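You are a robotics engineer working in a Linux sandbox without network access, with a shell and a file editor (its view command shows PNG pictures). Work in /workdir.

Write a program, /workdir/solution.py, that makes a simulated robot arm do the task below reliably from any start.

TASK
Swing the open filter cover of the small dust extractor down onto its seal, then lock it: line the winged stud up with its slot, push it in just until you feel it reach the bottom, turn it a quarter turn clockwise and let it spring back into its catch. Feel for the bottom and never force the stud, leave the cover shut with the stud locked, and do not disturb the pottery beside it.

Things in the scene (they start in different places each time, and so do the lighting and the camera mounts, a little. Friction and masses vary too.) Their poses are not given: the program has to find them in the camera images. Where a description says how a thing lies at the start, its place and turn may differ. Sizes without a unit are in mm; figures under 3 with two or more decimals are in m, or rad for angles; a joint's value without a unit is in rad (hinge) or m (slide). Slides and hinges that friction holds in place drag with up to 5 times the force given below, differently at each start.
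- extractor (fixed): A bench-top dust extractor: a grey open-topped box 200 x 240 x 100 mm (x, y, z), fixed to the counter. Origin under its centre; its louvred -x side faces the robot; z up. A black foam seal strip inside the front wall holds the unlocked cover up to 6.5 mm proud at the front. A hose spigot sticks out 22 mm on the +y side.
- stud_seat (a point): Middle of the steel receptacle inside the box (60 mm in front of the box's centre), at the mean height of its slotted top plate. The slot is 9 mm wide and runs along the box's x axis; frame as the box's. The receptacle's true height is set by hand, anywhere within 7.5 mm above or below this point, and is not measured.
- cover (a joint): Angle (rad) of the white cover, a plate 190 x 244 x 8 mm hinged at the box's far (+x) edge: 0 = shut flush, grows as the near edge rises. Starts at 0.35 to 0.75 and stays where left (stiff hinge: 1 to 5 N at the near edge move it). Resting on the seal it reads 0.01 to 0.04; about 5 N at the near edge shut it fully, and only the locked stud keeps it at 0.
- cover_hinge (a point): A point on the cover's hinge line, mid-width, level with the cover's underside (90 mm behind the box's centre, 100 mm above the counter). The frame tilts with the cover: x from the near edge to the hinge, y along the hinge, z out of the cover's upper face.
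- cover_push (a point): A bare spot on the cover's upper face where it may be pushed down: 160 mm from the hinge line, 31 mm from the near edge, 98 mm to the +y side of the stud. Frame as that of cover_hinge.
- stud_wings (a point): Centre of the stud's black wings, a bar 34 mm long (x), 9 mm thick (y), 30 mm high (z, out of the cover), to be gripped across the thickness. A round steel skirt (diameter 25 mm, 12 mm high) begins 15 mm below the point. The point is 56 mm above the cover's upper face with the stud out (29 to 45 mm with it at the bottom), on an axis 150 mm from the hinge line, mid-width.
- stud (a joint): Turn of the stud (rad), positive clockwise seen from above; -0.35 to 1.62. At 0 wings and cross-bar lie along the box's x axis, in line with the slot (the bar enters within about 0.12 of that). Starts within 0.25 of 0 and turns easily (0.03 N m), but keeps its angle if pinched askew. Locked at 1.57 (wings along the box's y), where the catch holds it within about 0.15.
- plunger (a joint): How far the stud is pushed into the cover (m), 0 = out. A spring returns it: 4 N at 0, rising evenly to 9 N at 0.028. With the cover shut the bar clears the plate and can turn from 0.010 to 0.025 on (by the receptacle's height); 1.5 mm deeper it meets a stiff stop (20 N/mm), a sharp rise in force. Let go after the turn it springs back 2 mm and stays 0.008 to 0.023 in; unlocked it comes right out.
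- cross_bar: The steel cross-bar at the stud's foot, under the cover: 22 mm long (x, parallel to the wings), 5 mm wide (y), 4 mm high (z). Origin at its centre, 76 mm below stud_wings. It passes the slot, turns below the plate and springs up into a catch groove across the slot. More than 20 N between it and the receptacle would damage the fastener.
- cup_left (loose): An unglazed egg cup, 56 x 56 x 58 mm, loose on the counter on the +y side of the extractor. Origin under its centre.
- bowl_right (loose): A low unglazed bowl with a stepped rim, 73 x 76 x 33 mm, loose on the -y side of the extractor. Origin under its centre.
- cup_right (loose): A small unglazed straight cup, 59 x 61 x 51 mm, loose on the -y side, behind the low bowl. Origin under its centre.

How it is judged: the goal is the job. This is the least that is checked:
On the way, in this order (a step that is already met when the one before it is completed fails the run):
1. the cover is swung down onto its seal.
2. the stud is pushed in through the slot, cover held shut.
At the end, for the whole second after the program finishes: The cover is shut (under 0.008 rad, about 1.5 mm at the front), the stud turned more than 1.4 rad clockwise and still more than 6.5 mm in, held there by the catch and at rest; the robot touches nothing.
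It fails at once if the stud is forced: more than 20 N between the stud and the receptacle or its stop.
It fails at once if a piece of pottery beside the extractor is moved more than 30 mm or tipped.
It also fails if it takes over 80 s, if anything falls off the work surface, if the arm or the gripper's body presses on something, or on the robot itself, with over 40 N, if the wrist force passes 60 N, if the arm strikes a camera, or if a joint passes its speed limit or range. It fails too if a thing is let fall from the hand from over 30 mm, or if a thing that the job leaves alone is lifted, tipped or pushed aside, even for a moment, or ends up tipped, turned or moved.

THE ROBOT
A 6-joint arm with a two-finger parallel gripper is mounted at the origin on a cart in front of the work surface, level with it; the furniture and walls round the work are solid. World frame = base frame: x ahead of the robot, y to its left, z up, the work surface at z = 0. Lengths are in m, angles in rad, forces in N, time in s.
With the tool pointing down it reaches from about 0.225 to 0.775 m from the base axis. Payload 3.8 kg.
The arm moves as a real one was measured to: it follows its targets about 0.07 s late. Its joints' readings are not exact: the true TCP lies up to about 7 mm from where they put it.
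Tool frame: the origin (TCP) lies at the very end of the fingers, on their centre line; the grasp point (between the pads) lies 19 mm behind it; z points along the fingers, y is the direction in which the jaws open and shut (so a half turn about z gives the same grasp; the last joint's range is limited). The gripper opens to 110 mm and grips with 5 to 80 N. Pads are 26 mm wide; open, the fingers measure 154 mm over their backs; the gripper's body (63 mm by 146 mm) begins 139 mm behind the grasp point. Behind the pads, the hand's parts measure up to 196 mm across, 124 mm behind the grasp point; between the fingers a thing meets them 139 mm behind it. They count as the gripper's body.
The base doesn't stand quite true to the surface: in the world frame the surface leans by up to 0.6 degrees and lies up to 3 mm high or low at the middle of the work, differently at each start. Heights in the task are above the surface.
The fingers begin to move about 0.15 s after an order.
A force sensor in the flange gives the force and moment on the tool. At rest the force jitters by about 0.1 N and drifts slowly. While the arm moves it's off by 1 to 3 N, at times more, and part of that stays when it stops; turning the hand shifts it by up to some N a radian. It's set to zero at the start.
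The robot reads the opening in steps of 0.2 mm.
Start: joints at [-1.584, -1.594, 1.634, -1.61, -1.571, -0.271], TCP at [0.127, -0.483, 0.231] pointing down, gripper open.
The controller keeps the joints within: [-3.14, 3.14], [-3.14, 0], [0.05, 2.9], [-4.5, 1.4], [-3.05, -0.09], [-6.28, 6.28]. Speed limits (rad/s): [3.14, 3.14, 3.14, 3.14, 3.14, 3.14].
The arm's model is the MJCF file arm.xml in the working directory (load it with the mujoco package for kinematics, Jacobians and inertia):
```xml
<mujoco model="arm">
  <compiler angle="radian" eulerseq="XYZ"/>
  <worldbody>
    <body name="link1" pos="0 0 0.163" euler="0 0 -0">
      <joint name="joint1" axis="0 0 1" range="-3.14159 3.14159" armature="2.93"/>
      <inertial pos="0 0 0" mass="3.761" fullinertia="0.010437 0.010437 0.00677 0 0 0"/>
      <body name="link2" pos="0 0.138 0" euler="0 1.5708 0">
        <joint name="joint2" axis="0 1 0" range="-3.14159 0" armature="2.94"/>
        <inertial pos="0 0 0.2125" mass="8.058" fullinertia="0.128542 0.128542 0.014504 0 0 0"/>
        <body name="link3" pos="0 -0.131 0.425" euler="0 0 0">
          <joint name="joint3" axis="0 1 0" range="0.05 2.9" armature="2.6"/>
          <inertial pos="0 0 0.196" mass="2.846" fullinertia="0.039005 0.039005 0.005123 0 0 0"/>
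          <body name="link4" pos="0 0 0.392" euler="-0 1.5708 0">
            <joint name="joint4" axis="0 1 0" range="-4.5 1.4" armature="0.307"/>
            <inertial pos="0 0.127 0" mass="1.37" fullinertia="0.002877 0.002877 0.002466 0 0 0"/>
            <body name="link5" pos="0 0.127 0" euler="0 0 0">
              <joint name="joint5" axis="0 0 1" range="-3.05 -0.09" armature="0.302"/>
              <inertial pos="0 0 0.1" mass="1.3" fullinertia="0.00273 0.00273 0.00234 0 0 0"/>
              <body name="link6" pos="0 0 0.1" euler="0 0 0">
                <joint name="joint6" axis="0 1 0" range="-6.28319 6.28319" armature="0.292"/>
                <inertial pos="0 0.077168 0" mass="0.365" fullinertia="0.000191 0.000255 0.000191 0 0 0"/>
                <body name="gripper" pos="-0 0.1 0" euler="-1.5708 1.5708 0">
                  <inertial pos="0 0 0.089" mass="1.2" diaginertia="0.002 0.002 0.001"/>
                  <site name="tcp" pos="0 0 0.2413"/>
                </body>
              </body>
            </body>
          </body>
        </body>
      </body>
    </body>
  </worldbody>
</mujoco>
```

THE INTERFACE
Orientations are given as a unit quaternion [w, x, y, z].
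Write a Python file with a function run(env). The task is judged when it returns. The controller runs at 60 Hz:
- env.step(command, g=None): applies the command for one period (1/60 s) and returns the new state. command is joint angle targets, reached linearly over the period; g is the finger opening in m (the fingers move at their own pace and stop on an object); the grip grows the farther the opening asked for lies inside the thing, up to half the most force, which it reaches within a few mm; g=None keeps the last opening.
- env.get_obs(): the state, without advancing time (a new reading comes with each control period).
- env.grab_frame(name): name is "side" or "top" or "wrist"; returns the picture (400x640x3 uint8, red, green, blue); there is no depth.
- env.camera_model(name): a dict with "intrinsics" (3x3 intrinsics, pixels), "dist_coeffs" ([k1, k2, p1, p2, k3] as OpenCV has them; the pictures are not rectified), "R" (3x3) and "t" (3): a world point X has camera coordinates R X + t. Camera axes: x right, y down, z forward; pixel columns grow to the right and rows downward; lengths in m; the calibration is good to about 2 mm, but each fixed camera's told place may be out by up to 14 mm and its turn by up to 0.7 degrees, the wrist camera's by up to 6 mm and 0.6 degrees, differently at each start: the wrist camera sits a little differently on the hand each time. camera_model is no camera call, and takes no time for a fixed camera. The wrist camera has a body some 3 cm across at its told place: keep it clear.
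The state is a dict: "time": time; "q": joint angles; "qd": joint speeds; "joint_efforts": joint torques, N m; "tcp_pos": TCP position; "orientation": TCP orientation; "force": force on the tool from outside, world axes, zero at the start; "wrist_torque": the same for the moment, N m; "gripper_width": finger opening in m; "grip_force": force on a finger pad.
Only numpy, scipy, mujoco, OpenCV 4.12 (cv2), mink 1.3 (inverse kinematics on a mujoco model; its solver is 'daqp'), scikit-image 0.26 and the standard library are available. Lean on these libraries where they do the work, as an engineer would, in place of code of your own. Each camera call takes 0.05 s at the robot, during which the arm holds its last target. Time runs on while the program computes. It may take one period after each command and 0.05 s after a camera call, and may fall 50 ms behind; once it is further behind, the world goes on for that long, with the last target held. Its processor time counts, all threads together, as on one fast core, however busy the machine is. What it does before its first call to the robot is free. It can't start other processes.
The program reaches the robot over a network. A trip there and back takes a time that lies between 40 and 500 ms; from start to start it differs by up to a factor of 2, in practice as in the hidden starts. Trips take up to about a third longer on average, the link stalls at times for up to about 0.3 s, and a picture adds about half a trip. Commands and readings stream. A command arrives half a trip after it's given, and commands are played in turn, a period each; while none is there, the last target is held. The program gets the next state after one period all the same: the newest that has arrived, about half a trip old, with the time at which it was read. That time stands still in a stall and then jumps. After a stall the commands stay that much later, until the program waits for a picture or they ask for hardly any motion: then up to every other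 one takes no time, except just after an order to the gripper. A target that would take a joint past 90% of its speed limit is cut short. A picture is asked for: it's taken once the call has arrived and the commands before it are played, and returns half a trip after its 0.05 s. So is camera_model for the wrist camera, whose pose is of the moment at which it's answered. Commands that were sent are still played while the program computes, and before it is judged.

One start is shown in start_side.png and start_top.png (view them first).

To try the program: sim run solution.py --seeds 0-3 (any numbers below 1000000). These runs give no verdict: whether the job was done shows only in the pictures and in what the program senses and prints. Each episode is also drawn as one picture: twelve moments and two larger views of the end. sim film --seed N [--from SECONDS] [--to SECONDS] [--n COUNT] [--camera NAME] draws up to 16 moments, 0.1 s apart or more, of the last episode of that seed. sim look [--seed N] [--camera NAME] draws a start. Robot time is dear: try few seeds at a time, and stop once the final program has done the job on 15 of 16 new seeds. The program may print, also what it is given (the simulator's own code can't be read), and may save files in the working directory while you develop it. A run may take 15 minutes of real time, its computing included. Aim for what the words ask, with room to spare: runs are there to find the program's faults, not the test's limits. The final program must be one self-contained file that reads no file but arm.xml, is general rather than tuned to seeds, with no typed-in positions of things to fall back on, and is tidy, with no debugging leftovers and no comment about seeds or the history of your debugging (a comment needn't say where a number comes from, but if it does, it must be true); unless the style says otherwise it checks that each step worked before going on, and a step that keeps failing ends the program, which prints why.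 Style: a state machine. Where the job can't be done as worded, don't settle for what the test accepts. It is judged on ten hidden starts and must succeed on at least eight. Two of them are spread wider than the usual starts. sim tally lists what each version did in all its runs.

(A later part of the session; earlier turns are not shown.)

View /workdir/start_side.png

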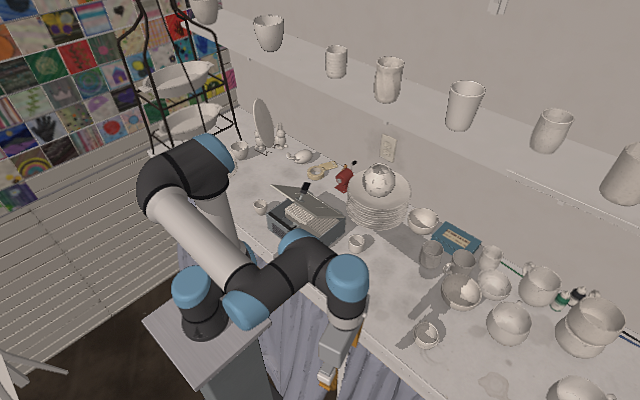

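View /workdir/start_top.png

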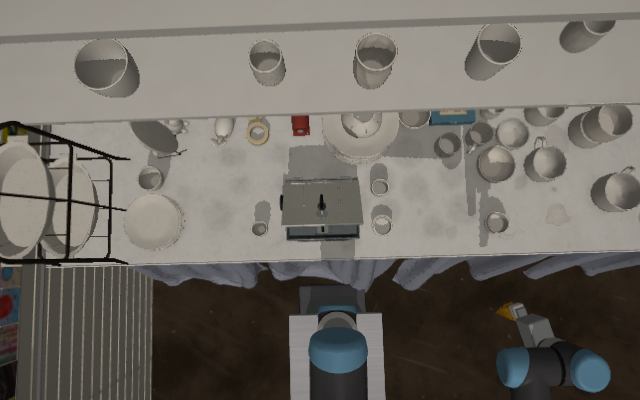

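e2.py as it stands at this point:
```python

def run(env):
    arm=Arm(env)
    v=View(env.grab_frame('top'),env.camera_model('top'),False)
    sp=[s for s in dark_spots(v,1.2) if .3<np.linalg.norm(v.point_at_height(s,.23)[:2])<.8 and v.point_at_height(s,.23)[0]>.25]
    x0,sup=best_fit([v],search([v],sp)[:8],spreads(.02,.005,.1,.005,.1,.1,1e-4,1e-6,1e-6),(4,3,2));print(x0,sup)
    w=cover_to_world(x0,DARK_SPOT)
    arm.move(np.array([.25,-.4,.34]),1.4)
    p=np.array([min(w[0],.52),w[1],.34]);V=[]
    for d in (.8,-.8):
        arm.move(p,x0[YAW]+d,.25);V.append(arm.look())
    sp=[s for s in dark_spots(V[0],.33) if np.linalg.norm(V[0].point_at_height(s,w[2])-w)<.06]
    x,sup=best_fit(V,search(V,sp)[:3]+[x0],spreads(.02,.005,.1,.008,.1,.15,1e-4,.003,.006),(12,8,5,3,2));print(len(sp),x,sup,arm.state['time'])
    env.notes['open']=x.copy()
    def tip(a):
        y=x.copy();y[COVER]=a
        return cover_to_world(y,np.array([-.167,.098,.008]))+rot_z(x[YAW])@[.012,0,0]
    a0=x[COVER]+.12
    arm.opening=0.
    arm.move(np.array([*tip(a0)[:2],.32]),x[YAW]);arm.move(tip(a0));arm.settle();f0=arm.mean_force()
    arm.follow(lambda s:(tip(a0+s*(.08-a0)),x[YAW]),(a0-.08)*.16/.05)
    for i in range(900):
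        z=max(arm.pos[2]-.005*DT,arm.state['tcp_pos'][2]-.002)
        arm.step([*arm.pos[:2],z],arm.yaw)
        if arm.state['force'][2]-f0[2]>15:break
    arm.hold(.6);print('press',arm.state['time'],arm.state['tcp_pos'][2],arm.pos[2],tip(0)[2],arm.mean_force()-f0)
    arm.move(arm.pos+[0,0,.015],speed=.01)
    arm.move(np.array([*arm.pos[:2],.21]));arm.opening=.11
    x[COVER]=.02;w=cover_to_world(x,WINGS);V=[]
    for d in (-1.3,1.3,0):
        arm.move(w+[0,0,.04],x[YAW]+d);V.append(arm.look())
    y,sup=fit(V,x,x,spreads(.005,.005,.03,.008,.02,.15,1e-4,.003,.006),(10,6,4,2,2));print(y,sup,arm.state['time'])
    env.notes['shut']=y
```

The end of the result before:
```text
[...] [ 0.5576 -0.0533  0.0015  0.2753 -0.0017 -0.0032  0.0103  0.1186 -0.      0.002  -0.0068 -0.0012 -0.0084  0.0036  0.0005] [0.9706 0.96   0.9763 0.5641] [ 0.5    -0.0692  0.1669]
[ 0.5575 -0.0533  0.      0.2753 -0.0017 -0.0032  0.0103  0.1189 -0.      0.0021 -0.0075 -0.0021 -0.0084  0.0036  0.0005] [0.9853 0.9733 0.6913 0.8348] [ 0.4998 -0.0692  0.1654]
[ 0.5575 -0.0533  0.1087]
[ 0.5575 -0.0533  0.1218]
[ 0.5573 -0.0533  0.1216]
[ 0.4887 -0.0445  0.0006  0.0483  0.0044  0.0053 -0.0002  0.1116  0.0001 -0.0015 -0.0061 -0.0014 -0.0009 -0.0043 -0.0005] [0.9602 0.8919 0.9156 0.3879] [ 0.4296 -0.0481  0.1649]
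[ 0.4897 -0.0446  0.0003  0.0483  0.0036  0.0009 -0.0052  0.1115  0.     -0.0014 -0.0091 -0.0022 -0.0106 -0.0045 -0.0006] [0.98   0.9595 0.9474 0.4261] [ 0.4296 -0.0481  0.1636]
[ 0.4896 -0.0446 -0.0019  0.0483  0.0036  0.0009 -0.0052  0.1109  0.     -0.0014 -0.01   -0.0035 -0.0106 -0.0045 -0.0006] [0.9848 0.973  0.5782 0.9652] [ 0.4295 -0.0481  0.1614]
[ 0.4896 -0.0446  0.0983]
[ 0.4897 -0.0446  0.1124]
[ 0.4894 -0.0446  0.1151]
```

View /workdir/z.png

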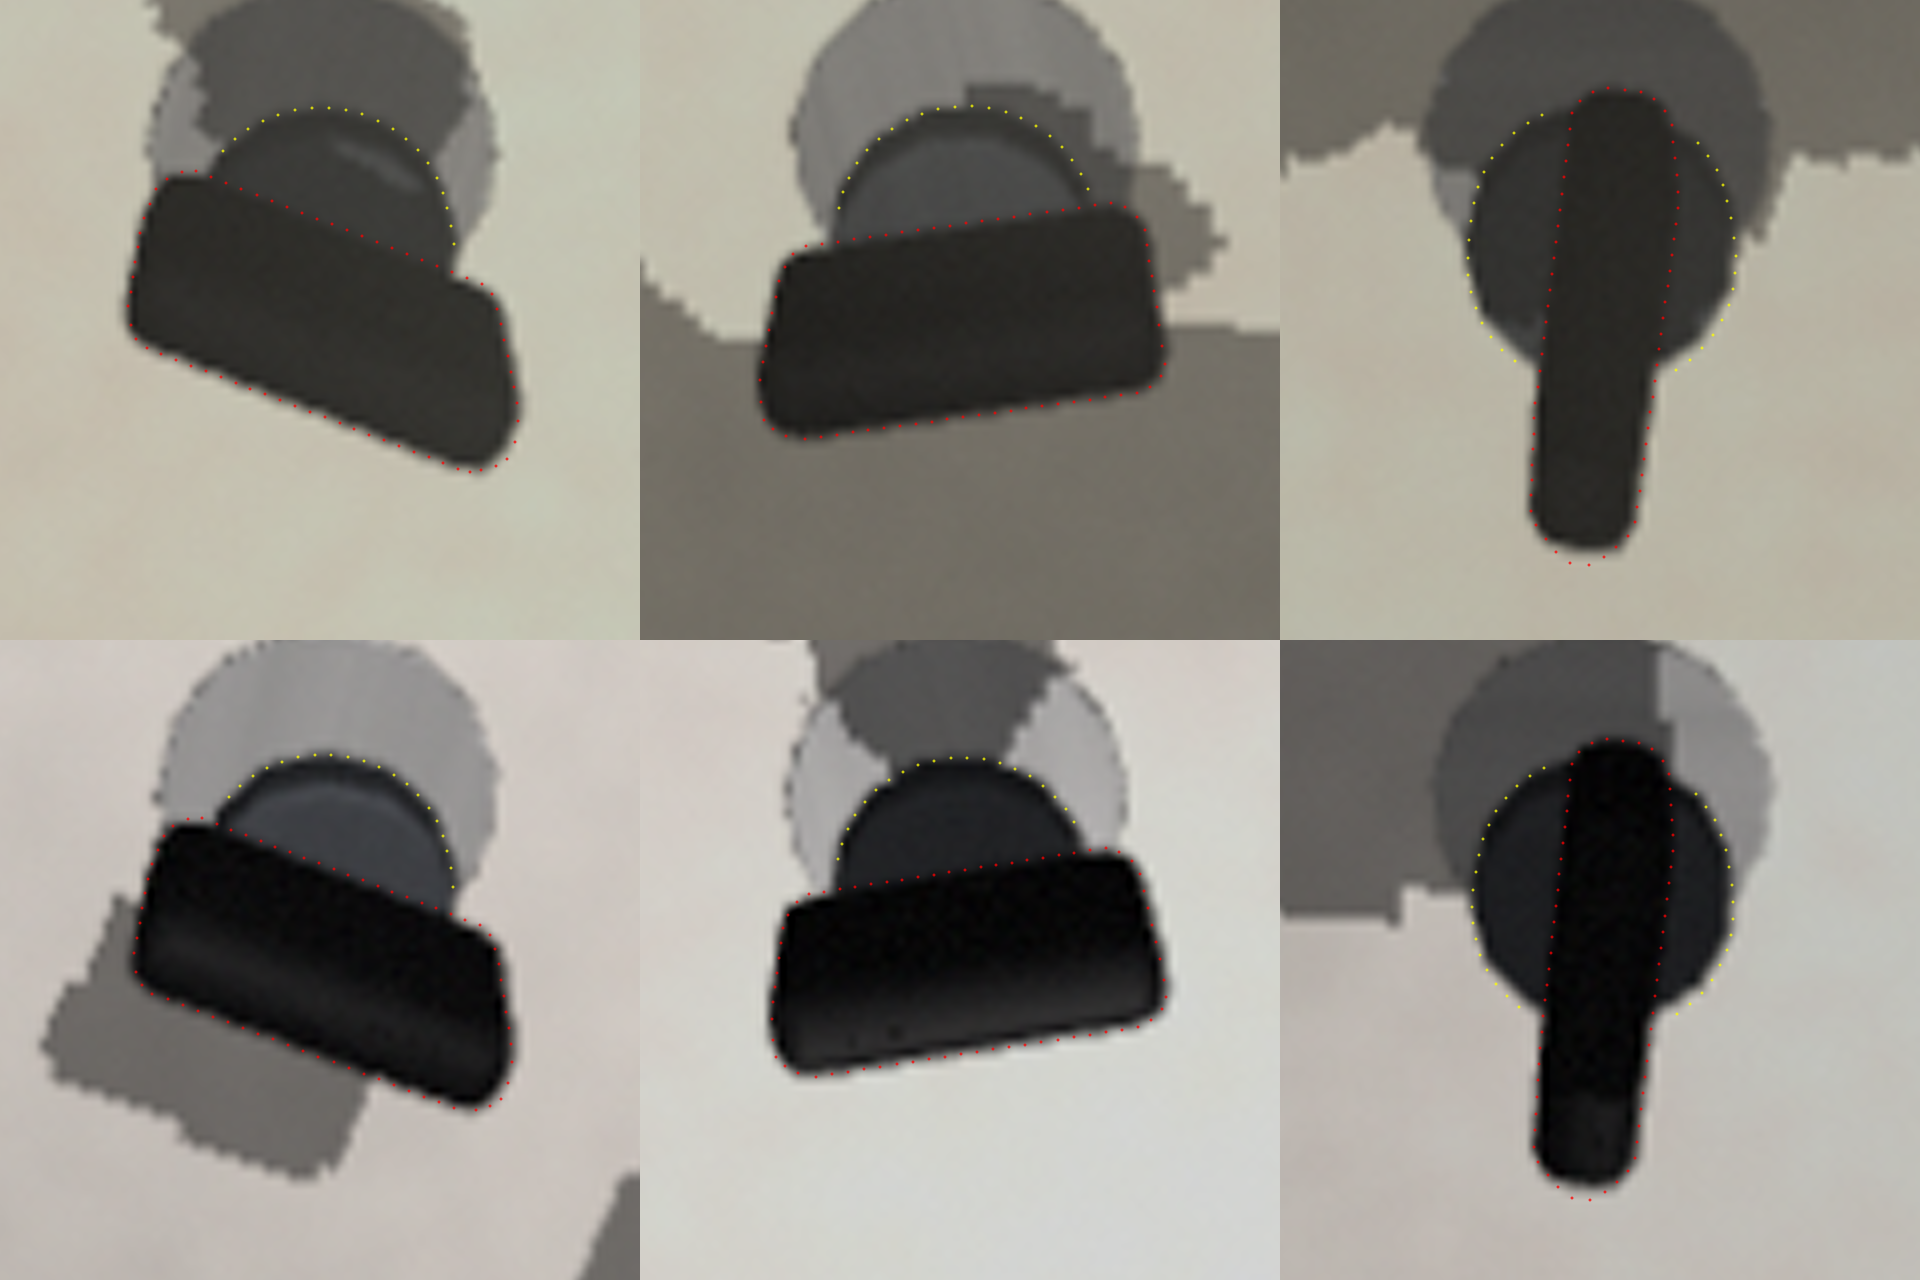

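```bash
cd /workdir; python - <<'E'
s=open('e2.py').read()
s=s.replace(">15:break",">13:break").replace("arm.move(arm.pos+[0,0,.015],speed=.01)","face=arm.state['tcp_pos'][2]+.0004;arm.move(arm.pos+[0,0,.015],speed=.015)").replace("(-1.3,1.3,0)","(-1.5,1.5,0)")
s+='''
    w=cover_to_world(y,WINGS);print('face',face,'wings',w)
    arm.opening=.04
    arm.move(np.array([*w[:2],arm.pos[2]]),y[YAW]-y[STUD]);arm.move(np.array([*w[:2],face+.048]),speed=.05);arm.settle();f0=arm.mean_force(.3)
    env.notes['i0']=len(env.log)
    for g in np.linspace(.04,.0,40): arm.opening=g;arm.hold(DT)
    arm.hold(.7);print('grip',arm.mean_force()-f0,arm.state['gripper_width'],arm.state['grip_force'])
    arm.move(arm.pos,y[YAW]);arm.settle();z0=arm.pos[2];H=[]
    for i in range(1500):
        f=arm.state['force'][2]-f0[2];zm=arm.state['tcp_pos'][2]
        H.append((zm,f))
        old=[b for a,b in H if a<zm+.0008]
        if f>16 or (z0-zm>.004 and f-np.median(old)>3.5) or z0-zm>.036:break
        z=min(arm.pos[2],max(arm.pos[2]-.002*DT,zm-.0007-max(f,0)/18e3))
        arm.step([*arm.pos[:2],z],arm.yaw)
    arm.hold(.6);print('bottom',z0-arm.state['tcp_pos'][2],arm.mean_force()-f0)
    arm.move(arm.pos+[0,0,.0006]);arm.settle()
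    p=arm.pos.copy();a=arm.yaw
    arm.follow(lambda s:(p,a-s*1.56),3.5);arm.settle()
    arm.follow(lambda s:(p+[0,0,.004*s],a-1.56),3)
    arm.hold(.5)
    for g in np.linspace(.0,.04,40): arm.opening=g;arm.hold(DT)
    arm.hold(.5);arm.move(w+[0,0,.04]);arm.opening=.11;arm.hold(.5);V=[arm.look()]
    arm.move(arm.pos,y[YAW]);V.append(arm.look())
    z=y.copy();z[STUD]=1.57;z[PLUNGER]=z0-p[2]-.004
    z,sup=fit(V,z,z,spreads(1e-4,1e-4,1e-4,1e-4,.02,.15,.005,1e-5,1e-5),(8,4,2,2));print(z,sup,arm.state['time']);env.notes['end']=z
'''
open('e3.py','w').write(s)
E
cat > t5.py <<'E'
import pickle,glob,time,sys,mujoco,numpy as np
np.set_printoptions(precision=2,suppress=True,linewidth=180)
m=mujoco.MjModel.from_xml_path('arm.xml');d=mujoco.MjData(m)
def fk(q): d.qpos[:]=q;mujoco.mj_kinematics(m,d);return d.site_xpos[0].copy()
D=pickle.load(open(sys.argv[1],'rb'));L=D['log'];i0=D['notes']['i0'];o0=L[i0][2];N=int(sys.argv[2])
f0=np.mean([l[2]['force'] for l in L[i0-10:i0]],0);t0=np.mean([l[2]['wrist_torque'] for l in L[i0-10:i0]],0)
for i in range(i0,len(L)-200,N):
    q,g,o=L[i];print(round(o['time'],2),'cmd %.2f'%((fk(q)-o0['tcp_pos'])[2]*1e3),(o['tcp_pos']-o0['tcp_pos'])*1e3,'q6 %.3f'%o['q'][5],o['force']-f0,'tz %.3f'%(o['wrist_torque']-t0)[2],'w %.1f %.0f'%(o['gripper_width']*1e3,o['grip_force']))
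E
cat vis.py arm.py e3.py log.py > dev.py; sim run dev.py --seeds 2; python t5.py data/r_05978.pkl 8
```

```text
seed 2: ran (56.3 s, 2.71 s of it while the program computed)
  peaks (forces smoothed over 0.04 s; joint_speed as a share of its limit): {'wrist_N': 22.98, 'joint_speed': 0.65}
  printed:
    [ 0.5043 -0.0405  0.      0.064   0.0016  0.0002  0.5568  0.0508 -0.      0.      0.      0.      0.      0.      0.    ] [1.    0.375 1.    0.875]
    1 [ 0.4889 -0.0434  0.0017  0.0466  0.0016  0.0063  0.5846  0.1182  0.     -0.0015 -0.0069 -0.0011 -0.0044 -0.0041 -0.0004] [0.9268 0.8594 0.8877 0.9944] 6.225
    press 15.175 0.10980368381044457 0.10875960910418511 0.11036363850967523 [-7.3979  0.1768 21.4428]
    [ 0.4888 -0.0446  0.0007  0.0473  0.0042  0.0055 -0.001   0.1226  0.0001 -0.0015 -0.0061 -0.0013 -0.0009 -0.004  -0.0005] [0.9701 0.8919 0.9421 0.3561] 23.8667
    face 0.11018152192440744 wings [ 0.4297 -0.0481  0.1648]
    grip [-0.0243  0.1734  0.0758] 0.006923 39.99920533896784
    bottom 0.024339466355265932 [-2.7966  2.421  14.6843]
    [ 0.489  -0.0445  0.0007  0.0473  0.0042  0.0055 -0.0025  1.5664  0.0209 -0.0015 -0.0061 -0.0013 -0.0009 -0.004  -0.0005] [0.9843 0.9455 0.9046 0.5052] 54.3
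    data/r_05978.pkl
seed 2 drawn, picture: /workdir/pics/film_7_2.png
1 run
26.59 cmd 0.02 [0. 0. 0.] q6 2.790 [0.11 0.07 0.18] tz -0.001 w 39.9 0
26.73 cmd 0.02 [0.01 0.01 0.03] q6 2.790 [-0.23 -0.14 -0.04] tz 0.011 w 39.9 0
26.86 cmd 0.02 [ 0.   -0.01 -0.01] q6 2.790 [-0.19 -0.04  0.14] tz 0.007 w 39.9 0
26.99 cmd 0.02 [ 0.02 -0.01  0.02] q6 2.790 [-0.21  0.12  0.06] tz 0.004 w 35.4 0
27.12 cmd 0.02 [0.   0.04 0.  ] q6 2.790 [-0.03 -0.04 -0.05] tz 0.001 w 27.5 0
27.26 cmd 0.02 [-0.    0.01 -0.  ] q6 2.790 [-0.17  0.22  0.27] tz 0.004 w 19.3 0
27.38 cmd 0.02 [0.01 0.01 0.01] q6 2.790 [ 0.02  0.06 -0.16] tz 0.008 w 11.8 0
27.52 cmd 0.02 [0.02 0.04 0.03] q6 2.790 [-0.02 -0.18  0.02] tz 0.080 w 6.9 40
27.65 cmd 0.02 [ 0.01  0.04 -0.  ] q6 2.790 [-0.06  0.19  0.23] tz 0.073 w 6.9 40
27.79 cmd 0.02 [0.01 0.05 0.01] q6 2.790 [0.03 0.15 0.33] tz 0.070 w 6.9 40
27.93 cmd 0.02 [0.02 0.06 0.02] q6 2.790 [ 0.05  0.13 -0.1 ] tz 0.066 w 6.9 40
28.06 cmd 0.02 [0.01 0.06 0.02] q6 2.790 [-0.14  0.13  0.13] tz 0.083 w 6.9 40
28.19 cmd 0.02 [ 0.01  0.06 -0.  ] q6 2.790 [0.22 0.06 0.1 ] tz 0.072 w 6.9 40
28.32 cmd 0.02 [0.02 0.05 0.01] q6 2.790 [-0.06  0.05  0.2 ] tz 0.073 w 6.9 40
28.46 cmd 0.02 [0.01 0.05 0.  ] q6 2.780 [0.53 0.25 0.13] tz -0.064 w 6.9 40
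28.59 cmd 0.02 [0.02 0.04 0.01] q6 2.734 [ 0.43  0.17 -0.26] tz -0.070 w 6.9 40
28.73 cmd 0.02 [0.01 0.01 0.01] q6 2.684 [0.99 0.09 0.33] tz -0.061 w 6.9 40
28.86 cmd 0.02 [0.03 0.   0.02] q6 2.669 [0.77 0.14 0.39] tz -0.065 w 6.9 40
28.99 cmd -0.15 [0.   0.03 0.01] q6 2.668 [0.72 0.25 0.39] tz -0.062 w 6.9 40
29.12 cmd -0.42 [ 0.03  0.01 -0.02] q6 2.668 [0.45 0.23 1.4 ] tz -0.055 w 6.9 40
29.26 cmd -0.68 [ 0.08  0.01 -0.1 ] q6 2.668 [-0.51  0.75  3.74] tz -0.070 w 6.9 40
29.39 cmd -0.95 [ 0.08  0.01 -0.37] q6 2.668 [-0.48  0.55  3.47] tz -0.059 w 6.9 40
29.52 cmd -1.22 [ 0.08  0.03 -0.63] q6 2.668 [-0.57  0.59  3.54] tz -0.074 w 6.9 40
29.66 cmd -1.48 [ 0.08  0.03 -0.9 ] q6 2.668 [-0.47  0.57  3.74] tz -0.061 w 6.9 40
29.79 cmd -1.75 [ 0.06  0.03 -1.19] q6 2.668 [-0.54  0.62  3.66] tz -0.064 w 6.9 40
29.93 cmd -2.02 [ 0.08  0.01 -1.46] q6 2.668 [-0.64  0.44  3.77] tz -0.065 w 6.9 40
30.06 cmd -2.28 [ 0.08  0.02 -1.69] q6 2.668 [-0.75  0.57  3.58] tz -0.077 w 6.9 40
30.19 cmd -2.55 [ 0.08  0.02 -1.96] q6 2.668 [-0.82  0.56  3.67] tz -0.060 w 6.9 40
30.32 cmd -2.82 [ 0.09  0.02 -2.24] q6 2.668 [-0.31  0.55  3.98] tz -0.070 w 6.9 40
30.46 cmd -3.08 [ 0.1   0.02 -2.49] q6 2.668 [-0.91  0.64  3.73] tz -0.070 w 6.9 40
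30.59 cmd -3.35 [ 0.11  0.02 -2.76] q6 2.668 [-0.68  0.71  3.98] tz -0.063 w 6.9 40
30.73 cmd -3.62 [ 0.09  0.01 -3.01] q6 2.668 [-0.58  0.72  4.  ] tz -0.067 w 6.9 40
30.86 cmd -3.88 [ 0.09  0.02 -3.28] q6 2.668 [-0.77  0.65  3.97] tz -0.069 w 6.9 40
30.98 cmd -4.15 [ 0.11 -0.02 -3.51] q6 2.668 [-0.76  0.48  4.05] tz -0.073 w 6.9 40
31.12 cmd -4.42 [ 0.1   0.03 -3.81] q6 2.668 [-0.61  0.51  3.76] tz -0.069 w 6.9 40
31.25 cmd -4.68 [ 0.08  0.03 -4.08] q6 2.668 [-0.44  0.58  3.98] tz -0.065 w 6.9 40
31.39 cmd -4.95 [ 0.11  0.04 -4.33] q6 2.668 [-0.35  0.77  4.  ] tz -0.065 w 6.9 40
31.52 cmd -5.22 [ 0.14 -0.   -4.57] q6 2.668 [-0.31  0.98  4.06] tz -0.068 w 6.9 40
31.66 cmd -5.48 [ 0.11  0.   -4.87] q6 2.668 [-0.39  0.81  4.41] tz -0.072 w 6.9 40
31.78 cmd -5.75 [ 0.1   0.02 -5.13] q6 2.668 [-0.63  0.95  4.21] tz -0.060 w 6.9 40
31.92 cmd -6.02 [ 0.12  0.02 -5.36] q6 2.668 [-0.42  0.98  3.98] tz -0.076 w 6.9 40
32.06 cmd -6.28 [ 0.12  0.01 -5.65] q6 2.668 [-0.61  1.36  4.22] tz -0.063 w 6.9 40
32.19 cmd -6.55 [ 0.13  0.02 -5.92] q6 2.668 [-0.3   1.12  3.99] tz -0.061 w 6.9 40
32.33 cmd -6.82 [ 0.12  0.02 -6.18] q6 2.668 [-0.35  1.16  4.36] tz -0.069 w 6.9 40
32.46 cmd -7.08 [ 0.13  0.01 -6.44] q6 2.668 [-0.74  1.08  4.31] tz -0.068 w 6.9 40
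32.59 cmd -7.35 [ 0.11  0.02 -6.71] q6 2.668 [-0.92  0.83  4.42] tz -0.066 w 6.9 40
32.73 cmd -7.62 [ 0.14 -0.   -6.88] q6 2.668 [-0.92  1.06  4.68] tz -0.069 w 6.9 40
32.86 cmd -7.88 [ 0.11  0.02 -7.24] q6 2.668 [-0.82  1.    4.53] tz -0.069 w 6.9 40
32.99 cmd -8.15 [ 0.15  0.01 -7.49] q6 2.668 [-0.72  0.89  4.67] tz -0.068 w 6.9 40
33.12 cmd -8.42 [ 0.13  0.   -7.75] q6 2.668 [-0.98  0.77  4.55] tz -0.069 w 6.9 40
33.26 cmd -8.68 [ 0.15  0.01 -8.01] q6 2.668 [-0.85  0.99  4.87] tz -0.063 w 6.9 40
33.39 cmd -8.95 [ 0.13  0.03 -8.28] q6 2.668 [-0.7   1.07  4.83] tz -0.078 w 6.9 40
33.52 cmd -9.22 [ 0.14 -0.01 -8.53] q6 2.668 [-0.75  0.96  4.83] tz -0.062 w 6.9 40
33.66 cmd -9.48 [ 0.15  0.03 -8.8 ] q6 2.668 [-0.61  0.96  4.92] tz -0.071 w 6.9 40
33.79 cmd -9.75 [ 0.15  0.   -9.04] q6 2.668 [-0.82  1.06  5.14] tz -0.068 w 6.9 40
33.92 cmd -10.02 [ 0.15  0.03 -9.34] q6 2.668 [-0.92  1.01  4.8 ] tz -0.072 w 6.9 40
34.05 cmd -10.28 [ 0.14  0.02 -9.57] q6 2.668 [-0.65  0.9   4.93] tz -0.067 w 6.9 40
34.19 cmd -10.55 [ 0.15  0.01 -9.86] q6 2.668 [-0.53  0.92  4.99] tz -0.061 w 6.9 40
34.33 cmd -10.82 [  0.17   0.03 -10.12] q6 2.668 [-0.56  1.04  4.97] tz -0.064 w 6.9 40
34.46 cmd -11.08 [  0.15   0.02 -10.39] q6 2.668 [-0.48  0.8   5.01] tz -0.063 w 6.9 40
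34.59 cmd -11.35 [  0.15   0.01 -10.66] q6 2.668 [-0.5   1.28  4.74] tz -0.065 w 6.9 40
34.73 cmd -11.62 [  0.17   0.02 -10.76] q6 2.668 [-0.26  0.94  5.28] tz -0.065 w 6.9 40
34.86 cmd -11.88 [  0.16  -0.   -11.19] q6 2.668 [-0.5   0.87  4.86] tz -0.060 w 6.9 40
34.99 cmd -12.15 [  0.18   0.03 -11.45] q6 2.668 [-0.89  1.17  5.32] tz -0.065 w 6.9 40
35.12 cmd -12.42 [  0.18   0.01 -11.71] q6 2.668 [-0.81  0.99  4.87] tz -0.067 w 6.9 40
35.26 cmd -12.68 [  0.18   0.04 -11.96] q6 2.668 [-0.31  0.87  5.14] tz -0.076 w 6.9 40
35.39 cmd -12.95 [  0.18   0.01 -12.22] q6 2.668 [-0.7   1.05  5.16] tz -0.063 w 6.9 40
35.52 cmd -13.22 [  0.18   0.03 -12.5 ] q6 2.668 [-0.72  1.14  5.29] tz -0.063 w 6.9 40
35.65 cmd -13.48 [  0.19   0.02 -12.74] q6 2.668 [-0.37  1.07  5.5 ] tz -0.056 w 6.9 40
35.79 cmd -13.75 [  0.19   0.02 -13.01] q6 2.668 [-0.3   1.09  5.44] tz -0.066 w 6.9 40
35.92 cmd -14.02 [  0.19   0.02 -13.28] q6 2.668 [-0.36  0.93  5.38] tz -0.054 w 6.9 40
36.06 cmd -14.28 [  0.19   0.03 -13.56] q6 2.668 [-0.42  1.17  5.57] tz -0.055 w 6.9 40
36.19 cmd -14.55 [  0.19   0.02 -13.81] q6 2.668 [-0.51  1.21  5.73] tz -0.065 w 6.9 40
36.33 cmd -14.82 [  0.2    0.02 -14.05] q6 2.668 [-0.66  1.39  5.58] tz -0.056 w 6.9 40
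36.46 cmd -15.08 [  0.21   0.02 -14.32] q6 2.668 [-0.72  0.95  5.81] tz -0.069 w 6.9 40
36.59 cmd -15.35 [  0.2    0.01 -14.61] q6 2.668 [-0.42  1.18  5.81] tz -0.068 w 6.9 40
36.73 cmd -15.62 [  0.21  -0.   -14.87] q6 2.668 [-0.8   0.98  5.78] tz -0.073 w 6.9 40
36.86 cmd -15.88 [  0.19   0.02 -15.14] q6 2.668 [-0.66  1.1   5.76] tz -0.069 w 6.9 40
36.99 cmd -16.15 [  0.24   0.02 -15.38] q6 2.668 [-0.52  1.31  5.87] tz -0.060 w 6.9 40
37.12 cmd -16.42 [  0.23  -0.01 -15.63] q6 2.668 [-0.45  1.22  6.09] tz -0.064 w 6.9 40
37.26 cmd -16.68 [  0.17   0.04 -15.94] q6 2.668 [-0.35  1.42  5.76] tz -0.059 w 6.9 40
37.39 cmd -16.95 [  0.21   0.01 -16.18] q6 2.668 [-0.52  1.62  6.23] tz -0.066 w 6.9 40
37.52 cmd -17.22 [  0.23   0.   -16.42] q6 2.668 [-0.35  1.35  6.27] tz -0.063 w 6.9 40
37.66 cmd -17.48 [  0.23   0.02 -16.71] q6 2.668 [-0.41  1.31  6.53] tz -0.062 w 6.9 40
37.79 cmd -17.75 [  0.2    0.02 -16.98] q6 2.668 [-0.26  1.35  6.56] tz -0.057 w 6.9 40
37.92 cmd -18.02 [  0.23   0.03 -17.23] q6 2.668 [-0.4   0.9   6.61] tz -0.066 w 6.9 40
38.05 cmd -18.28 [  0.23   0.03 -17.48] q6 2.668 [-0.39  1.33  6.51] tz -0.073 w 6.9 40
38.18 cmd -18.55 [  0.24   0.01 -17.73] q6 2.668 [-0.44  1.23  6.42] tz -0.061 w 6.9 40
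38.33 cmd -18.82 [  0.22   0.02 -18.04] q6 2.668 [-0.34  1.22  6.46] tz -0.061 w 6.9 40
38.45 cmd -19.08 [  0.23   0.02 -18.29] q6 2.668 [-0.59  1.16  6.55] tz -0.052 w 6.9 40
38.59 cmd -19.35 [  0.22   0.03 -18.56] q6 2.668 [-0.39  1.3   6.76] tz -0.063 w 6.9 40
38.73 cmd -19.62 [  0.23   0.01 -18.83] q6 2.668 [-0.63  1.38  6.67] tz -0.061 w 6.9 40
38.86 cmd -19.88 [  0.25   0.01 -19.08] q6 2.668 [-0.82  1.59  6.67] tz -0.064 w 6.9 40
38.99 cmd -20.15 [  0.26   0.03 -19.34] q6 2.668 [-0.6   1.41  6.78] tz -0.064 w 6.9 40
39.12 cmd -20.42 [  0.23   0.02 -19.61] q6 2.668 [-0.53  1.7   6.67] tz -0.063 w 6.9 40
39.25 cmd -20.68 [  0.24   0.02 -19.86] q6 2.668 [-0.64  1.43  7.  ] tz -0.063 w 6.9 40
39.39 cmd -20.95 [  0.26   0.   -20.14] q6 2.668 [-0.89  1.6   7.1 ] tz -0.063 w 6.9 40
39.52 cmd -21.22 [  0.25  -0.01 -20.4 ] q6 2.668 [-0.83  1.24  6.95] tz -0.059 w 6.9 40
39.66 cmd -21.48 [  0.27   0.02 -20.66] q6 2.668 [-0.6   1.17  6.9 ] tz -0.063 w 6.9 40
39.79 cmd -21.75 [  0.26  -0.   -20.93] q6 2.668 [-0.64  1.43  7.16] tz -0.064 w 6.9 40
39.92 cmd -22.02 [  0.28   0.03 -21.18] q6 2.668 [-0.86  1.45  7.31] tz -0.068 w 6.9 40
40.06 cmd -22.28 [  0.28  -0.   -21.44] q6 2.668 [-1.09  1.48  7.34] tz -0.069 w 6.9 40
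40.18 cmd -22.55 [  0.27   0.02 -21.7 ] q6 2.668 [-1.09  0.91  7.39] tz -0.058 w 6.9 40
40.33 cmd -22.82 [  0.28   0.02 -21.95] q6 2.668 [-0.7   1.48  7.6 ] tz -0.057 w 6.9 40
40.46 cmd -23.08 [  0.3    0.04 -22.21] q6 2.668 [-0.72  1.54  7.57] tz -0.070 w 6.9 40
40.59 cmd -23.35 [  0.3    0.03 -22.47] q6 2.668 [-0.88  1.51  7.4 ] tz -0.066 w 6.9 40
40.73 cmd -23.62 [  0.29   0.03 -22.76] q6 2.668 [-1.11  1.56  7.68] tz -0.069 w 6.9 40
40.86 cmd -23.88 [  0.3    0.04 -23.02] q6 2.668 [-0.96  1.4   7.88] tz -0.069 w 6.9 40
40.99 cmd -24.15 [  0.3    0.01 -23.29] q6 2.668 [-0.81  1.72  8.09] tz -0.065 w 6.9 40
41.12 cmd -24.42 [  0.31   0.02 -23.54] q6 2.668 [-0.85  1.8   8.06] tz -0.057 w 6.9 40
41.26 cmd -24.68 [  0.3    0.05 -23.81] q6 2.668 [-0.81  1.59  8.36] tz -0.058 w 6.9 40
41.38 cmd -24.95 [  0.34   0.01 -23.97] q6 2.668 [-1.59  2.07 10.51] tz -0.056 w 6.9 40
41.52 cmd -25.15 [  0.4   -0.01 -24.13] q6 2.668 [-1.9   2.05 12.51] tz -0.049 w 6.9 40
41.66 cmd -25.15 [  0.45  -0.   -24.29] q6 2.668 [-2.64  2.4  14.37] tz -0.043 w 6.9 40
41.79 cmd -25.15 [  0.47  -0.02 -24.32] q6 2.668 [-2.69  2.52 14.89] tz -0.039 w 6.9 40
41.92 cmd -25.15 [  0.49  -0.03 -24.3 ] q6 2.668 [-2.77  2.6  14.74] tz -0.043 w 6.9 40
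42.06 cmd -25.15 [  0.48  -0.03 -24.3 ] q6 2.668 [-2.71  2.38 14.59] tz -0.045 w 6.9 40
42.19 cmd -25.15 [  0.48  -0.02 -24.33] q6 2.668 [-2.83  2.58 14.67] tz -0.039 w 6.9 40
42.33 cmd -25.15 [  0.48  -0.04 -24.31] q6 2.668 [-2.75  2.49 14.9 ] tz -0.038 w 6.9 40
42.45 cmd -25.03 [  0.51  -0.04 -24.28] q6 2.668 [-2.74  2.64 14.99] tz -0.040 w 6.9 40
42.59 cmd -24.76 [  0.48  -0.03 -24.29] q6 2.668 [-2.67  2.35 14.44] tz -0.045 w 6.9 40
42.73 cmd -24.57 [  0.42  -0.04 -24.17] q6 2.668 [-1.98  1.99 12.07] tz -0.037 w 6.9 40
42.86 cmd -24.55 [  0.43  -0.01 -23.98] q6 2.668 [-1.1   1.71 10.  ] tz -0.047 w 6.9 40
42.99 cmd -24.55 [  0.39  -0.01 -23.98] q6 2.668 [-1.15  1.64  9.31] tz -0.038 w 6.9 40
43.12 cmd -24.55 [  0.38  -0.03 -23.97] q6 2.668 [-1.17  1.69  9.54] tz -0.040 w 6.9 40
43.26 cmd -24.55 [  0.41  -0.01 -23.97] q6 2.672 [-1.    1.67  9.26] tz 0.052 w 6.9 40
43.39 cmd -24.55 [  0.39  -0.   -23.96] q6 2.683 [-0.85  1.61  9.47] tz 0.085 w 6.9 40
43.52 cmd -24.55 [  0.39   0.01 -23.99] q6 2.702 [-1.26  2.05  9.94] tz 0.083 w 6.9 40
43.66 cmd -24.55 [  0.39   0.01 -23.96] q6 2.735 [-1.12  2.04  9.96] tz 0.096 w 6.9 40
43.78 cmd -24.55 [  0.38   0.01 -23.98] q6 2.777 [-0.75  2.19  9.86] tz 0.094 w 6.9 40
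43.92 cmd -24.55 [  0.39   0.02 -23.99] q6 2.838 [-0.99  2.36  9.04] tz 0.089 w 6.9 40
44.06 cmd -24.55 [  0.38   0.05 -23.99] q6 2.908 [-1.44  2.52  9.7 ] tz 0.090 w 6.9 40
44.19 cmd -24.55 [  0.38   0.06 -24.  ] q6 2.990 [-1.3   2.29  9.54] tz 0.084 w 6.9 40
44.33 cmd -24.55 [  0.38   0.05 -24.01] q6 3.081 [-1.6   3.21  9.31] tz 0.079 w 6.9 40
44.46 cmd -24.55 [  0.4    0.07 -23.98] q6 3.181 [-1.76  2.94  9.83] tz 0.091 w 6.9 40
44.59 cmd -24.55 [  0.4    0.09 -24.  ] q6 3.287 [-1.4   3.94  9.51] tz 0.088 w 6.9 40
44.73 cmd -24.55 [  0.4    0.09 -23.99] q6 3.396 [-1.71  3.78  9.26] tz 0.089 w 6.9 40
44.86 cmd -24.55 [  0.41   0.09 -23.99] q6 3.507 [-1.96  4.01  9.39] tz 0.084 w 6.9 40
44.99 cmd -24.55 [  0.4    0.11 -24.01] q6 3.616 [-1.71  3.43  8.71] tz 0.097 w 6.9 40
45.12 cmd -24.55 [  0.44   0.1  -23.98] q6 3.722 [-1.16  4.87  9.45] tz 0.092 w 6.9 40
45.26 cmd -24.55 [  0.42   0.1  -24.  ] q6 3.821 [-2.15  3.79  9.43] tz 0.098 w 6.9 40
45.39 cmd -24.55 [  0.43   0.1  -24.  ] q6 3.912 [-1.28  5.15  8.78] tz 0.097 w 6.9 40
45.52 cmd -24.55 [  0.44   0.1  -23.99] q6 3.988 [-1.06  4.89  8.75] tz 0.104 w 6.9 40
45.66 cmd -24.55 [  0.47   0.1  -23.98] q6 4.062 [-0.84  4.54  9.11] tz 0.107 w 6.9 40
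45.79 cmd -24.55 [  0.46   0.08 -23.98] q6 4.119 [-1.36  5.32  8.95] tz 0.096 w 6.9 40
45.92 cmd -24.55 [  0.45   0.11 -24.  ] q6 4.163 [-0.99  5.08  8.63] tz 0.090 w 6.9 40
46.06 cmd -24.55 [  0.47   0.1  -23.98] q6 4.194 [-0.65  5.13  8.82] tz 0.104 w 6.9 40
46.19 cmd -24.55 [  0.46   0.11 -23.98] q6 4.214 [-0.58  5.22  8.94] tz 0.094 w 6.9 40
46.33 cmd -24.55 [  0.44   0.08 -23.99] q6 4.224 [-0.49  5.08  8.59] tz 0.095 w 6.9 40
46.46 cmd -24.55 [  0.46   0.1  -23.99] q6 4.227 [-0.49  5.07  8.9 ] tz 0.104 w 6.9 40
46.59 cmd -24.55 [  0.47   0.09 -23.98] q6 4.228 [-0.36  5.1   8.63] tz 0.101 w 6.9 40
46.73 cmd -24.53 [  0.46   0.11 -24.  ] q6 4.228 [-0.5   5.51  8.77] tz 0.103 w 6.9 40
46.86 cmd -24.49 [  0.47   0.08 -23.99] q6 4.228 [-0.22  5.24  8.79] tz 0.107 w 6.9 40
46.98 cmd -24.41 [  0.46   0.1  -23.97] q6 4.228 [-0.36  5.28  8.48] tz 0.100 w 6.9 40
47.12 cmd -24.29 [  0.46   0.12 -23.92] q6 4.228 [-0.23  5.28  7.82] tz 0.095 w 6.9 40
47.25 cmd -24.12 [  0.45   0.12 -23.87] q6 4.228 [0.01 5.32 7.01] tz 0.098 w 6.9 40
47.39 cmd -23.91 [  0.45   0.11 -23.73] q6 4.228 [0.3  5.13 6.82] tz 0.099 w 6.9 40
47.52 cmd -23.66 [  0.43   0.11 -23.57] q6 4.228 [0.17 5.02 6.63] tz 0.093 w 6.9 40
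47.66 cmd -23.37 [  0.44   0.11 -23.34] q6 4.228 [0.36 4.96 6.14] tz 0.098 w 6.9 40
47.78 cmd -23.06 [  0.44   0.13 -23.07] q6 4.228 [0.23 5.07 6.42] tz 0.105 w 6.9 40
47.92 cmd -22.74 [  0.44   0.11 -22.79] q6 4.228 [0.2  5.27 6.28] tz 0.094 w 6.9 40
48.06 cmd -22.41 [  0.43   0.15 -22.47] q6 4.228 [0.34 5.   6.26] tz 0.100 w 6.9 40
48.19 cmd -22.08 [  0.42   0.1  -22.14] q6 4.228 [0.7  5.02 6.11] tz 0.098 w 6.9 40
48.33 cmd -21.77 [  0.41   0.1  -21.81] q6 4.228 [0.53 5.13 6.19] tz 0.102 w 6.9 40
48.46 cmd -21.48 [  0.43   0.12 -21.48] q6 4.228 [0.64 5.17 6.25] tz 0.083 w 6.9 40
48.58 cmd -21.22 [  0.41   0.14 -21.21] q6 4.228 [0.55 4.95 6.17] tz 0.094 w 6.9 40
48.73 cmd -21.01 [  0.43   0.12 -20.93] q6 4.228 [0.47 5.06 5.79] tz 0.098 w 6.9 40
48.86 cmd -20.83 [  0.41   0.13 -20.67] q6 4.228 [0.2  4.71 6.14] tz 0.085 w 6.9 40
48.99 cmd -20.70 [  0.4    0.14 -20.49] q6 4.228 [0.36 5.16 6.02] tz 0.094 w 6.9 40
49.12 cmd -20.62 [  0.41   0.1  -20.33] q6 4.228 [0.53 5.1  4.92] tz 0.089 w 6.9 40
49.26 cmd -20.57 [  0.38   0.14 -20.32] q6 4.228 [1.19 4.71 3.41] tz 0.091 w 6.9 40
49.39 cmd -20.55 [  0.37   0.14 -20.29] q6 4.228 [1.32 4.56 2.5 ] tz 0.088 w 6.9 40
49.52 cmd -20.55 [  0.35   0.15 -20.3 ] q6 4.228 [1.52 4.39 1.99] tz 0.101 w 6.9 40
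49.66 cmd -20.55 [  0.34   0.14 -20.32] q6 4.228 [1.62 4.51 2.03] tz 0.081 w 6.9 40
49.79 cmd -20.55 [  0.35   0.15 -20.3 ] q6 4.228 [1.58 4.48 1.98] tz 0.086 w 6.9 40
49.92 cmd -20.55 [  0.36   0.13 -20.3 ] q6 4.228 [1.44 4.43 2.07] tz 0.083 w 6.9 40
50.06 cmd -20.55 [  0.35   0.13 -20.31] q6 4.228 [1.41 4.58 1.97] tz 0.087 w 6.9 40
50.19 cmd -20.55 [  0.34   0.11 -20.31] q6 4.228 [1.41 4.41 1.99] tz 0.085 w 6.9 40
50.33 cmd -20.55 [  0.35   0.12 -20.29] q6 4.228 [1.45 4.73 1.92] tz 0.091 w 6.9 40
50.45 cmd -20.55 [  0.27   0.1  -20.3 ] q6 4.228 [0.84 4.3  2.93] tz 0.021 w 7.6 18
```

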